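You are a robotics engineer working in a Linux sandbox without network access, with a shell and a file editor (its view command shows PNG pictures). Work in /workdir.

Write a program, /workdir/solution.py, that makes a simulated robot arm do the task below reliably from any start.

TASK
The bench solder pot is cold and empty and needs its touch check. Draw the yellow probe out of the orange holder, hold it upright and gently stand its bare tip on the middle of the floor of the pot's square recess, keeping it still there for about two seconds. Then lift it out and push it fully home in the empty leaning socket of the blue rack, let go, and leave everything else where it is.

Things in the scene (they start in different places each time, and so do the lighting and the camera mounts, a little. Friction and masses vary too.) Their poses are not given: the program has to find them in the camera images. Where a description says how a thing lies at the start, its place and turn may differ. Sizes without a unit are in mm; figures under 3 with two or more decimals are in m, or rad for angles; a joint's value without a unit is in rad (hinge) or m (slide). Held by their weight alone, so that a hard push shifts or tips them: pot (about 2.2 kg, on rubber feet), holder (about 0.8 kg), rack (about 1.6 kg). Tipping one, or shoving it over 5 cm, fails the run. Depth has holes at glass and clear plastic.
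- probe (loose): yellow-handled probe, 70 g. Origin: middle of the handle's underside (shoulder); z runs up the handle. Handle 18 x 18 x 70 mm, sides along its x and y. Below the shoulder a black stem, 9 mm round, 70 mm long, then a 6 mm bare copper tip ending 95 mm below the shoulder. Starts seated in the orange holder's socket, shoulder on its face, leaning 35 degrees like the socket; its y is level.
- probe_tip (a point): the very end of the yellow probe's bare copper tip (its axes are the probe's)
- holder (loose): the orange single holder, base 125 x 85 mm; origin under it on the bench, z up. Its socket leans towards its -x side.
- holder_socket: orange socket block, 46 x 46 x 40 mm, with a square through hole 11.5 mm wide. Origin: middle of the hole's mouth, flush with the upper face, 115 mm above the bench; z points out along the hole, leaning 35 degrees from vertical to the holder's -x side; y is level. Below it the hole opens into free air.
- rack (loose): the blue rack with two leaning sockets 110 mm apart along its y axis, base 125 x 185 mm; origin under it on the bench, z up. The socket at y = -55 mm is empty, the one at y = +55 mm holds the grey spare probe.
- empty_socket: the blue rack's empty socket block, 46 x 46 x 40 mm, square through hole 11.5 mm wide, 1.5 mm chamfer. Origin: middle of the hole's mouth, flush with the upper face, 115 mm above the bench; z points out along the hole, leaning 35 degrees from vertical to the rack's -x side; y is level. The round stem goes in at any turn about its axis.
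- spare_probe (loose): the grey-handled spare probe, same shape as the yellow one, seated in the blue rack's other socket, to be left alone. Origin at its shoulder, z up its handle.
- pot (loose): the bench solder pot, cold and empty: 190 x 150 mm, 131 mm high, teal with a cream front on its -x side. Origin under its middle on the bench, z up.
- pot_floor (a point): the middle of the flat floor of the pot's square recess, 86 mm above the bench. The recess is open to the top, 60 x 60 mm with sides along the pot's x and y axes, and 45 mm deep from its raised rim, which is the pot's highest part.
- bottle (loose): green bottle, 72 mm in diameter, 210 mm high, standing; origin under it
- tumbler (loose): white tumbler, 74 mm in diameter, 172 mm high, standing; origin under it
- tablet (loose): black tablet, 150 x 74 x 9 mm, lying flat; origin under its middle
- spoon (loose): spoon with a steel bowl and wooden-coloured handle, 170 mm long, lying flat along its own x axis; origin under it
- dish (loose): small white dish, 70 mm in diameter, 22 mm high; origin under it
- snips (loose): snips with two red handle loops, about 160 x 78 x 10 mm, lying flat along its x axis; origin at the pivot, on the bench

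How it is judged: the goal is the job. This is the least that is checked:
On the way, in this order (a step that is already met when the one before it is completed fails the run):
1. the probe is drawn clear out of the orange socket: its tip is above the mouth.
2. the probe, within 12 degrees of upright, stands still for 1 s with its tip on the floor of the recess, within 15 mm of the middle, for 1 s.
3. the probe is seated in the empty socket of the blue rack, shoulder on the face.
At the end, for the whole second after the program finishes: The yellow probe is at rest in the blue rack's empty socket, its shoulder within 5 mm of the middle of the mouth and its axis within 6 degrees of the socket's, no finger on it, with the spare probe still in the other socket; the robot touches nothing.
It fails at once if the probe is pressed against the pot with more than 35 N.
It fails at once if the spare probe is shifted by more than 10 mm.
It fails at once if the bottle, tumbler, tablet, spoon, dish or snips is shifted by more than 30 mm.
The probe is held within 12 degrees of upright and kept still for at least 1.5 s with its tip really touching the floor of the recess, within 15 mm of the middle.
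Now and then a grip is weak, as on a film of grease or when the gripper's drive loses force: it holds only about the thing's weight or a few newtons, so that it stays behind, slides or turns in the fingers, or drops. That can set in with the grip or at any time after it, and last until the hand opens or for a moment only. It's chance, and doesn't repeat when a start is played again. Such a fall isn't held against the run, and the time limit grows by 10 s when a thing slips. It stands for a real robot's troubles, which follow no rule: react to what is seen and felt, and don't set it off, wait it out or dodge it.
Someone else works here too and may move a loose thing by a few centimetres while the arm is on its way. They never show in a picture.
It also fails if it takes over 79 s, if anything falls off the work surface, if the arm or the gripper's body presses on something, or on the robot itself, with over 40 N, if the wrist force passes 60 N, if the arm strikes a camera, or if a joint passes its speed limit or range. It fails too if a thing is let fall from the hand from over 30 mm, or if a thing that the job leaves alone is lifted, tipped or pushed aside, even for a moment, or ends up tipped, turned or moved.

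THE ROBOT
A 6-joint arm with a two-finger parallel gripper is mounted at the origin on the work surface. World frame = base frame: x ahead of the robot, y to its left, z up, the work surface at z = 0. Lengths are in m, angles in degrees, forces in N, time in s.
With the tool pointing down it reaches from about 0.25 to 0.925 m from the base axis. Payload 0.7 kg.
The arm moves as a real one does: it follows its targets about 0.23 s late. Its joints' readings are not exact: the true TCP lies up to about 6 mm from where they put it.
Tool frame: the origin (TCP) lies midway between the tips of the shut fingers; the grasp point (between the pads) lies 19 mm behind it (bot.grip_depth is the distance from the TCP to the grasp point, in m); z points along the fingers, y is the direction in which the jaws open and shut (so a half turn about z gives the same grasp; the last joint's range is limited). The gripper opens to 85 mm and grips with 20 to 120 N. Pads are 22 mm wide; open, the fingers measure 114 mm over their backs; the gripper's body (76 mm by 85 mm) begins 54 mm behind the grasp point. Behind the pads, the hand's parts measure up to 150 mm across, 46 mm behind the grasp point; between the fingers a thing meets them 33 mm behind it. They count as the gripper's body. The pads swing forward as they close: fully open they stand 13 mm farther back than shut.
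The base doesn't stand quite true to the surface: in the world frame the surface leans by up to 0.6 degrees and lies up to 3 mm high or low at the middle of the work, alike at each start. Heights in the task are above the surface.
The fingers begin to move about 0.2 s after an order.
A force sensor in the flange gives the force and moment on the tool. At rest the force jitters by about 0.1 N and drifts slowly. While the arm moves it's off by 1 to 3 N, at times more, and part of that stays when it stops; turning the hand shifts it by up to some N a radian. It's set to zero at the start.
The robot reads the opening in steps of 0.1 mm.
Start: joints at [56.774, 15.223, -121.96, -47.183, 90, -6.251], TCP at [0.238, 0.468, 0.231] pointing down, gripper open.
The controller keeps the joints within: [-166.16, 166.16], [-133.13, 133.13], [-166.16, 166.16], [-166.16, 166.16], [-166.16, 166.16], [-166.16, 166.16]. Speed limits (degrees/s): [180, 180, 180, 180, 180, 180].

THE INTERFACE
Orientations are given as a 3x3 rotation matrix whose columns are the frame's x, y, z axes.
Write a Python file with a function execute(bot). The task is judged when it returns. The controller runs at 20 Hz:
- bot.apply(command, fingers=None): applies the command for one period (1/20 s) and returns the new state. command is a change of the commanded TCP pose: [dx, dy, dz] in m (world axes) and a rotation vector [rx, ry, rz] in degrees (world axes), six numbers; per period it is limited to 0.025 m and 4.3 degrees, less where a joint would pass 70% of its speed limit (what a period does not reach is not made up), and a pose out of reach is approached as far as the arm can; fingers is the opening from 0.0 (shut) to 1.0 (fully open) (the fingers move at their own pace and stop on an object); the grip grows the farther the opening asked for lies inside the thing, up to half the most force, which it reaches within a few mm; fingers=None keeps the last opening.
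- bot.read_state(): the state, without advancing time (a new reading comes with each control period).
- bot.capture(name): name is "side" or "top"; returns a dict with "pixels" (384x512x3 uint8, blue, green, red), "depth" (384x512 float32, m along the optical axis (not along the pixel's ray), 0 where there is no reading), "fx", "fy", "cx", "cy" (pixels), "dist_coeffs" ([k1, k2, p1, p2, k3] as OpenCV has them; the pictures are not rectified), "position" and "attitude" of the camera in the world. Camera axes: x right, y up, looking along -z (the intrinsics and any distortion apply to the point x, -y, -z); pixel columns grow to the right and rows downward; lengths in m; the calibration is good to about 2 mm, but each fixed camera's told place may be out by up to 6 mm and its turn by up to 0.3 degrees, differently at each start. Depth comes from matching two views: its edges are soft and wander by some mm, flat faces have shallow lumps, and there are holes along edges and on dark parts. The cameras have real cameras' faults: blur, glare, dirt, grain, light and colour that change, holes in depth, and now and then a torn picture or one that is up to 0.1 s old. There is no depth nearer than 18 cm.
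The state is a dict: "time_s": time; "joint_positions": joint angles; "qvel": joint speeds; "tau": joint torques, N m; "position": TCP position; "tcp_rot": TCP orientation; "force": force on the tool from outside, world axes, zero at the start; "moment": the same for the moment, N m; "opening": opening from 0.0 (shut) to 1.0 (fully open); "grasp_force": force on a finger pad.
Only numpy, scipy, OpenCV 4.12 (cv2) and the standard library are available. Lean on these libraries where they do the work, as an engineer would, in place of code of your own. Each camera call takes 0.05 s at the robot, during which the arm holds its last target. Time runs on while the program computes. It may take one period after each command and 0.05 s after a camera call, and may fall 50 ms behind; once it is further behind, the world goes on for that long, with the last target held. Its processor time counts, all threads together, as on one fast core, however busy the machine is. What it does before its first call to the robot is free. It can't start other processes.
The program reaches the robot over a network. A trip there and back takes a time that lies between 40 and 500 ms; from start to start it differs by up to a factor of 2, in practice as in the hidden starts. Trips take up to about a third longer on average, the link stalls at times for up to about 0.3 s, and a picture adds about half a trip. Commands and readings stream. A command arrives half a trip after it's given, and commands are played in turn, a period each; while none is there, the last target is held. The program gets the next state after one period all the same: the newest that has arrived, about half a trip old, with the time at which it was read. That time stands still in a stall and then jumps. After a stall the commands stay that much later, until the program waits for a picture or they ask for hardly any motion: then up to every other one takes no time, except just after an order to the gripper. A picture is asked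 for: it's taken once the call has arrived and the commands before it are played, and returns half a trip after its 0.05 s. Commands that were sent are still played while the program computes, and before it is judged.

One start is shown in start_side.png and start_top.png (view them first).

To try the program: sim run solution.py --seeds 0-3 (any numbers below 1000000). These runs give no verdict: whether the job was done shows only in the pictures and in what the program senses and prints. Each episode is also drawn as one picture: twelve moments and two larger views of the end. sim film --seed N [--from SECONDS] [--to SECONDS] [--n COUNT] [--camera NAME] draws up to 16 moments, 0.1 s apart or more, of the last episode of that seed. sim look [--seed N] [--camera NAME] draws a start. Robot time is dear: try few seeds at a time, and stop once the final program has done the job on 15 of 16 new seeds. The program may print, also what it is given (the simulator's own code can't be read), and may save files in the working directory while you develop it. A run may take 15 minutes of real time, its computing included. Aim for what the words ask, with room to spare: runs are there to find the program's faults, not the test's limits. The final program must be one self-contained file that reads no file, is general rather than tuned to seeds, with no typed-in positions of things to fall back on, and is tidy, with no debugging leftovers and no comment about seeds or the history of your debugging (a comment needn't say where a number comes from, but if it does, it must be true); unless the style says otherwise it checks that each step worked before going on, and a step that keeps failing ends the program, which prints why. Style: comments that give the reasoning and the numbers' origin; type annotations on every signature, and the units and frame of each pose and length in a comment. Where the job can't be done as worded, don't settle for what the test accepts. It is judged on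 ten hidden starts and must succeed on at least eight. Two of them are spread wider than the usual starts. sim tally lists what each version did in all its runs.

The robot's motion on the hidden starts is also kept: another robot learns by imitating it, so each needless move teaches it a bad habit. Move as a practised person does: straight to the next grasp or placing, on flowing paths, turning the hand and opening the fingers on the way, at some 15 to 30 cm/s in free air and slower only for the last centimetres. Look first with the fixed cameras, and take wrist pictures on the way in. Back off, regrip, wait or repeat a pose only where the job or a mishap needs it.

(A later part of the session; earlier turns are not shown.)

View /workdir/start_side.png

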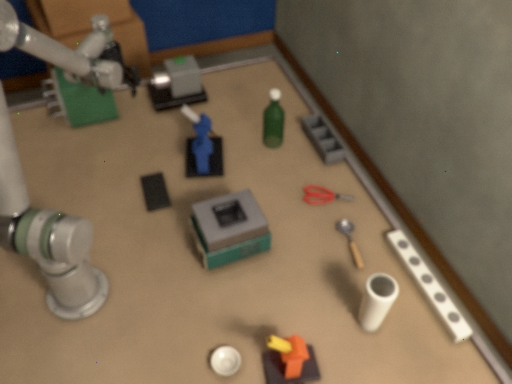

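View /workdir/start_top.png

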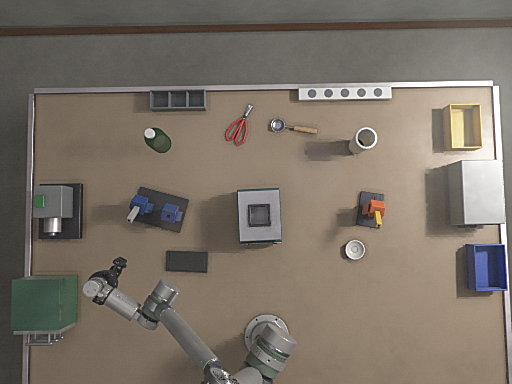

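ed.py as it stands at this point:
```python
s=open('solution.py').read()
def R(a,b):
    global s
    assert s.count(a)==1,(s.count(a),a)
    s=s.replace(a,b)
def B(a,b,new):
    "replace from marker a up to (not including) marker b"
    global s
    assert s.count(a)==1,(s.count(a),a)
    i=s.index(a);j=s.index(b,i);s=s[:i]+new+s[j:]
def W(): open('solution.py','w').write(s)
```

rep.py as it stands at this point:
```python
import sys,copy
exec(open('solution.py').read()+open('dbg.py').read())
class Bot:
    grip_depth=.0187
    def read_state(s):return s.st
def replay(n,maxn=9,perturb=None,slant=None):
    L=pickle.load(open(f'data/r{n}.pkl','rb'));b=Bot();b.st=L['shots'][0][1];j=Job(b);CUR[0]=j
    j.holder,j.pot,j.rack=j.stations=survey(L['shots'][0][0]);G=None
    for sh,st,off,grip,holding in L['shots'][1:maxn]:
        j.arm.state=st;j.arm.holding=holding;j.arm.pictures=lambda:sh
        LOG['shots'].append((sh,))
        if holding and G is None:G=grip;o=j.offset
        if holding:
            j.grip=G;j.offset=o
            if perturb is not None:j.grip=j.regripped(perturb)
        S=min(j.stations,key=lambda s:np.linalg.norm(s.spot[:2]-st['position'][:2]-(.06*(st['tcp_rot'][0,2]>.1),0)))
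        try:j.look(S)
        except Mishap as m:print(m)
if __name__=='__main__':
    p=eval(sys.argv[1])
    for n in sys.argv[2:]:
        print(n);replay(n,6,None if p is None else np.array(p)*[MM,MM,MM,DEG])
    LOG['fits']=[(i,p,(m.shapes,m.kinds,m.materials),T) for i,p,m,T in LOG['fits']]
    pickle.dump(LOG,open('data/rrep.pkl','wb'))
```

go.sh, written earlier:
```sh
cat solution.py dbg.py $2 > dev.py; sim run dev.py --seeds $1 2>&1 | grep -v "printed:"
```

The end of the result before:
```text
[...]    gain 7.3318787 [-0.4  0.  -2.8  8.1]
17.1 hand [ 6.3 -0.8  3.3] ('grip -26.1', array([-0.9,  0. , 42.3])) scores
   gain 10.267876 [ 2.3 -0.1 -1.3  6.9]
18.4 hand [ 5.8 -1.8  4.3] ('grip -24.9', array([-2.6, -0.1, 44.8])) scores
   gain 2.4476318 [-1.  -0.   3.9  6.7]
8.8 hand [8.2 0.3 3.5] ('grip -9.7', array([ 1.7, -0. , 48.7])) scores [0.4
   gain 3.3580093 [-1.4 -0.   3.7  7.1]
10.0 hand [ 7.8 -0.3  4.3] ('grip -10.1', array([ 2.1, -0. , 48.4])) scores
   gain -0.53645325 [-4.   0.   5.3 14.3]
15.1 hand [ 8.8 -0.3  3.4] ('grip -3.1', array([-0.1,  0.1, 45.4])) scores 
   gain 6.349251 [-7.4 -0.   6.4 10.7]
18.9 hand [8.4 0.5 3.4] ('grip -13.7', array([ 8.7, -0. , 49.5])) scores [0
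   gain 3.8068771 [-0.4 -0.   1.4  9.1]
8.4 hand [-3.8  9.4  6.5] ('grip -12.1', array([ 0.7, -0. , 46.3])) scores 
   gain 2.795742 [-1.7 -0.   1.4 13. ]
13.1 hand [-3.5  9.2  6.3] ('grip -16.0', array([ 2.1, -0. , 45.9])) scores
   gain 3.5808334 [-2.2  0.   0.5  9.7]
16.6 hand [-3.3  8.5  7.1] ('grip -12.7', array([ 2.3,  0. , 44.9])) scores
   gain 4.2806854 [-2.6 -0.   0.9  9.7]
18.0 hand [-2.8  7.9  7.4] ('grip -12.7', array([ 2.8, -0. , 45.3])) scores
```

```bash
cd /workdir; python3 - <<'E'
from ed import *
R("SLIP_EVIDENCE = 0.5","SLIP_EVIDENCE = 1.5")
R("PROBE = (handle_model(YELLOW) +","PROBE = (solid((0, 0, 35), (18, 18, 70), YELLOW, PLAIN_BOX) +")
B('''        for attempt in range(5):
            load''','''    # ---- putting''','''        for attempt in range(5):
            load = load_over(0.3)
            # A weak grip cannot press much harder than the probe weighs (0.7 N), so later less will do.
            if (1.5 if attempt < 2 else 0.6) < load < 8:
                until = arm.state["time_s"] + DWELL - 0.2
                self.check_upright()
                while arm.state["time_s"] < until and load > 0.5:
                    load = load_over(0.2)
                if load > 0.5:
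                    return
            arm.step(shifted(arm.target, (0, 0, (load - 3.5) / STIFFNESS)))
        raise Mishap("the tip does not stay on the pot's floor")

    def check_upright(self) -> None:
        """Look for a gross slip while the probe stands in the pot, where its black stem hardly shows."""
        grip, offset = self.grip, self.offset
        self.look(self.pot)
        if (self.tool() @ self.grip)[2, 2] < np.cos(12 * DEG):
            raise Mishap("the probe has turned in the fingers")
        self.grip, self.offset = grip, offset

''')
W()
E
export OMP_NUM_THREADS=1; for p in None "(0,0,8,0)"  "(0,0,-5,-35)" ; do echo $p; python3 rep.py $p 748_350 688_627 573_457 | grep -E "grip|gain|seen"|cut -c1-75; done; bash go.sh 0-2
```

```text
None
8.8 hand [ 5.1 -1.   5. ] ('grip -26.0', array([-1.1,  0.1, 45.1])) scores 
   gain 1.3683167 [1.5 0.  4.4 9.7]
13.3 hand [ 5.8 -0.5  6. ] ('grip -25.0', array([ 0.1, -0. , 45. ])) scores
17.1 hand [ 6.6 -0.6  5. ] ('grip -25.8', array([-0.9,  0. , 44.6])) scores
18.4 hand [ 5.9 -1.7  5.5] ('grip -25.8', array([-0.8,  0.1, 45. ])) scores
   gain 0.37459564 [ 0.1 -0.   5.6 -0.8]
8.8 hand [8.2 0.2 3.3] ('grip -9.1', array([ 0.2,  0.1, 45.8])) scores [0.4
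   gain -0.041366577 [-0.  -0.   3.6 -0.6]
10.0 hand [ 7.9 -0.1  4.1] ('grip -9.3', array([ 0.2,  0.1, 45.5])) scores 
   gain 0.48941803 [ 0.3 -0.   3.6 -0.9]
15.1 hand [ 8.6 -0.2  3.3] ('grip -9.6', array([ 0.1,  0.1, 45.5])) scores 
   gain 0.62464905 [-2.6 -0.   3.4  1.1]
18.9 hand [8.3 0.4 3.7] ('grip -9.7', array([ 0.6, -0. , 45.1])) scores [0.
8.4 hand [-3.8  9.2  6.3] ('grip -10.8', array([-0.7,  0. , 45. ])) scores 
   gain 0.58828735 [-1.8  0.   2.   7.1]
13.1 hand [-3.5  9.3  6.6] ('grip -10.0', array([ 0.2,  0. , 45.2])) scores
16.6 hand [-3.3  8.4  6.8] ('grip -10.6', array([-0.6,  0. , 45. ])) scores
18.0 hand [-2.9  7.8  7.5] ('grip -10.5', array([-0.4,  0. , 45. ])) scores
(0,0,8,0)
   gain 5.8542023 [ 3.7  0.  -9.1 -0.2]
8.8 hand [ 5.3 -0.8  4.4] ('grip -24.8', array([-3.8,  0. , 45.6])) scores 
   gain 1.9686661 [ 0.3  0.  -2.9  9.9]
13.3 hand [ 5.8 -0.6  5.5] ('grip -34.9', array([ 1.5,  0. , 50.1])) scores
   gain 2.6999207 [ -2.1   0.  -10.2   2.1]
17.1 hand [ 6.3 -0.5  4.8] ('grip -27.1', array([ 0.6,  0. , 42.2])) scores
   gain -0.0054473877 [ 1.9 -0.  -7.7  0.6]
18.4 hand [ 6.4 -1.8  5. ] ('grip -26.3', array([ 1.4,  0.1, 52.1])) scores
8.8 hand [8.2 0.4 4. ] ('grip -9.5', array([ 1. , -0. , 52.7])) scores [0.4
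10.0 hand [8.  0.2 4.4] ('grip -9.6', array([ 1. , -0.1, 52.4])) scores [0.
   gain -0.7583008 [-4.4  0.  -0.6  8.7]
15.1 hand [ 8.7 -0.   4.7] ('grip -9.8', array([ 0.9, -0.1, 52.6])) scores 
18.9 hand [8.2 0.4 3.9] ('grip -10.1', array([ 1.3, -0.1, 52.4])) scores [0
   gain 1.1224823 [-0.9 -0.  -7.3  2.2]
8.4 hand [-3.7  9.2  6.7] ('grip -11.2', array([ 0.1, -0. , 52.5])) scores 
   gain -0.3636856 [-4.  -0.  -6.1  7. ]
13.1 hand [-3.4  9.2  7.3] ('grip -10.1', array([ 1.1, -0.1, 52.3])) scores
   gain 1.4394455 [-1.  -0.  -7.1  2. ]
16.6 hand [-3.3  8.4  7.1] ('grip -10.8', array([ 0.5,  0. , 52.5])) scores
   gain 2.0434952 [-2.7 -0.  -7.   2.7]
18.0 hand [-3.1  8.2  7.3] ('grip -12.7', array([ 2.5, -0. , 45.5])) scores
(0,0,-5,-35)
   gain 5.5249023 [ 5.8  0.   3.9 35.6]
8.8 hand [ 4.9 -1.   5.3] ('grip -25.6', array([-2.7,  0. , 46.1])) scores 
   gain 4.8481445 [ 4.7  0.   8.5 45.5]
13.3 hand [ 5.7 -0.5  5.5] ('grip -35.5', array([ 1.9,  0. , 49.7])) scores
   gain 13.312408 [ 1.   0.   1.5 37.1]
17.1 hand [ 6.4 -0.5  4.8] ('grip -27.1', array([ 0.7,  0. , 41.9])) scores
   gain 6.410095 [ 5.7 -0.   4.2 35.2]
18.4 hand [ 5.6 -1.7  5.8] ('grip -25.2', array([-2.5, -0. , 46.3])) scores
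   gain 5.921623 [ 3.3 -0.  10.1 34. ]
8.8 hand [8.3 0.4 3.7] ('grip -9.0', array([ 0.4, -0. , 51. ])) scores [0.4
   gain 3.7362366 [ 3.4 -0.   7.7 34. ]
10.0 hand [8.  0.  4.2] ('grip -9.0', array([-0. , -0. , 48.6])) scores [0.
   gain 2.1599884 [ 2.9 -0.   8.4 34.9]
15.1 hand [ 8.6 -0.1  3.9] ('grip -9.9', array([ 0.7, -0. , 49.3])) scores 
   gain 1.6702042 [ 0.1 -0.   8.1 36.2]
18.9 hand [8.3 0.4 3.2] ('grip -11.2', array([ 3.6, -0. , 48.4])) scores [0
   gain 3.5148697 [ 2.3 -0.   4.6 37.3]
8.4 hand [-3.8  9.2  6.3] ('grip -12.3', array([ 0.9, -0. , 45.5])) scores 
   gain 1.4626465 [-0.7 -0.   5.5 43. ]
13.1 hand [-3.5  9.3  7. ] ('grip 25.3', array([ 2.6, -0.1, 40.5])) scores 
   gain 4.861725 [ 1.4 -0.   4.6 37.4]
16.6 hand [-3.4  8.3  7.3] ('grip -12.4', array([ 1.7, -0. , 45.3])) scores
   gain 4.4763794 [-1.7 -0.   6.1 39.4]
18.0 hand [-3.2  8.3  7.8] ('grip -14.4', array([ 5.3, -0. , 45.9])) scores
seed 0: ran (24.92 s, 1.65 s of it while the program computed)
  peaks (forces smoothed over 0.04 s; joint_speed as a share of its limit): {'wrist_N': 6.89, 'joint_speed': 0.43}
    0.4 fit pot [671.6 -25.  -17.2] [-9.9 -1.1] 0.07
    0.4 fit holder [404.3 272.5   9. ] [-9.5 -4.8] 0.05
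    0.4 fit rack [ 518.6 -185.6  -19.9] [-8.  -0.3] 0.06
    3.2 fit holder [404.4 272.4   9. ] [-9.5 -4.8] 0.04
    3.2 hand [5.6 2.3 7.5]  scores [0.78, 0.51, 0.77, 0.73] 0.05
    8.9 fit pot [672.2 -25.2 -16.8] [-9.9 -1.1] 0.16
    8.9 hand [ 5.4 -0.9  4.5] ('grip -25.7', array([-1.3,  0.1, 45.1])) scores [0.39, 0.39] 0.16
    11.4 feel left -0.0 lateral [0.4 0.3 0. ]
    12.0 fit pot [672.2 -25.4 -16.7] [-9.9 -1.1] 0.15
       slip [-0.8 -0.   4.2  9. ]
       gain 1.0314865 [0.5 0.  5.3 9.6]
    12.0 hand [ 5.9 -1.   4.4] ('grip -25.9', array([-1.6,  0.2, 45.4])) scores [0.4, 0.4] 0.24
    16.9 fit rack [ 518.7 -185.5  -19.9] [-8.  -0.3] 0.06
       slip [ 12.4  -0.    0.1 -12. ]
       gain -1.2536316 [ 0.   0.4 -2.5 -1.8]
    16.9 hand [3.5 0.8 3.3] ('grip -25.1', array([-0.7,  0.7, 44.1])) scores [0.79] 0.39
    21.5 feel left 1.1 lateral [ 0.8 -0.1  0.6]
    Done: the pot's floor was touched and the probe is home in the rack.
    log 748_350 min q3 -152 weak [] 0
seed 1: ran (23.83 s, 1.45 s of it while the program computed)
  peaks (forces smoothed over 0.04 s; joint_speed as a share of its limit): {'wrist_N': 7.96, 'joint_speed': 0.44}
    0.3 fit pot [450.9 125.3  15.6] [  4.2 -16.9] 0.09
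    0.3 fit holder [427.4 335.5  -3.1] [  3.8 -20.1] 0.05
    0.3 fit rack [ 573.2 -278.     1.5] [  3.8 -15.8] 0.06
    3.4 fit holder [427.2 335.8  -3.7] [  3.8 -20.1] 0.04
    3.4 hand [-3.6 10.   6.3]  scores [0.74, 0.63, 0.42, 0.7] 0.04
    8.4 fit pot [450.5 125.6  15.4] [  4.2 -16.9] 0.17
    8.4 hand [-3.9  9.2  5.4] ('grip -10.4', array([-0.1,  0. , 45. ])) scores [0.33, 0.33] 0.14
    10.4 feel left 2.6 lateral [ 0.7 -0.2  0. ]
    11.1 fit pot [450.6 125.6  15.3] [  4.2 -16.9] 0.06
       slip [-2.9  0.   0.8  6. ]
       gain 0.350914 [-5.1  0.   2.1  6.4]
    11.1 hand [-3.3  9.3  4.7] ('grip -10.2', array([ 0.4,  0. , 45.2])) scores [0.31] 0.24
    16.4 fit rack [ 573.2 -277.8    1.4] [  3.8 -15.8] 0.06
       slip [ 8.3  0.  -9.7 -6. ]
       gain 0.041793823 [-2.1  0.8 -4.4  0.6]
    16.4 hand [-5.4 11.8  5. ] ('grip -10.4', array([ 1.2,  1. , 43.8])) scores [0.45] 0.37
    20.7 feel left 4.4 lateral [ 1.2 -0.   0.8]
    Done: the pot's floor was touched and the probe is home in the rack.
    log 573_457 min q3 -145 weak [] 0
seed 2: ran (30.22 s, 1.88 s of it while the program computed)
  peaks (forces smoothed over 0.04 s; joint_speed as a share of its limit): {'wrist_N': 13.23, 'joint_speed': 0.38}
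    0.3 fit pot [470.2  17.4 -13.7] [-1.5  4.9] 0.06
    0.3 fit holder [587.3 369.  -18.1] [-3.   3.5] 0.03
    0.3 fit rack [ 632.8 -246.   -13.9] [-1.2  7.4] 0.09
    3.4 fit holder [587.5 368.9 -17.9] [-3.   3.5] 0.04
    3.4 hand [9.4 2.4 1.4]  scores [0.87, 0.67, 0.76, 0.81] 0.07
    8.7 fit pot [469.9  16.8 -13.6] [-1.5  4.9] 0.05
       slip [-6.7 -0.  10.8  3. ]
       gain 0.6358795 [-0.9 -0.   8.8 -0.4]
    8.7 hand [8.2 0.6 2.4] ('grip -8.7', array([ 0.5,  0.2, 45.9])) scores [0.4] 0.22
    10.7 feel left 3.8 lateral [0.9 0.2 0. ]
    12.3 fit pot [469.8  17.  -13.8] [-1.5  5. ] 0.05
       slip [-4.8 -0.   4.7  9. ]
       gain -0.13737488 [-1.2  0.   4.1  2.1]
    12.3 hand [8.6 0.1 3. ] ('grip -8.5', array([ 0.7,  0.3, 46.4])) scores [0.39] 0.24
    At 13.6 s: the tip does not stay on the pot's floor.
    15.1 fit pot [469.9  16.9 -13.6] [-1.5  5. ] 0.05
       slip [-4.7 -0.   7.1  3. ]
       gain -0.26348114 [-0.6 -0.   6.   0.9]
    15.1 hand [ 8.3 -0.4  3.9] ('grip -8.6', array([ 0.6,  0.3, 46.4])) scores [0.41] 0.23
    16.8 feel left 4.7 lateral [0.7 0.2 0. ]
    17.4 fit pot [469.8  16.9 -13.8] [-1.5  5. ] 0.05
       slip [-4.8 -0.   4.7  9. ]
       gain 0.16210938 [-2.3 -0.   4.9  2.2]
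    17.4 hand [ 8.6 -0.3  3.9] ('grip -8.3', array([ 1.3,  0.4, 47.1])) scores [0.39] 0.23
    22.4 fit rack [ 632.8 -246.   -14.1] [-1.2  7.4] 0.06
       slip [ 8.9 -0.   9.1 -9. ]
       gain -4.21286 [ 2.   0.2  4.7 -6.7]
    22.4 hand [ 7.3 -0.3  0.6] ('grip -9.6', array([ 1.5,  0.6, 46.1])) scores [0.8] 0.31
    26.9 feel left 2.6 lateral [ 1.  -0.3  0.7]
    Done: the pot's floor was touched and the probe is home in the rack.
    log 688_627 min q3 -131 weak [] 0
seed 0 drawn, picture: /workdir/pics/film_19_0.png
seed 1 drawn, picture: /workdir/pics/film_19_1.png
seed 2 drawn, picture: /workdir/pics/film_19_2.png
3 run
```

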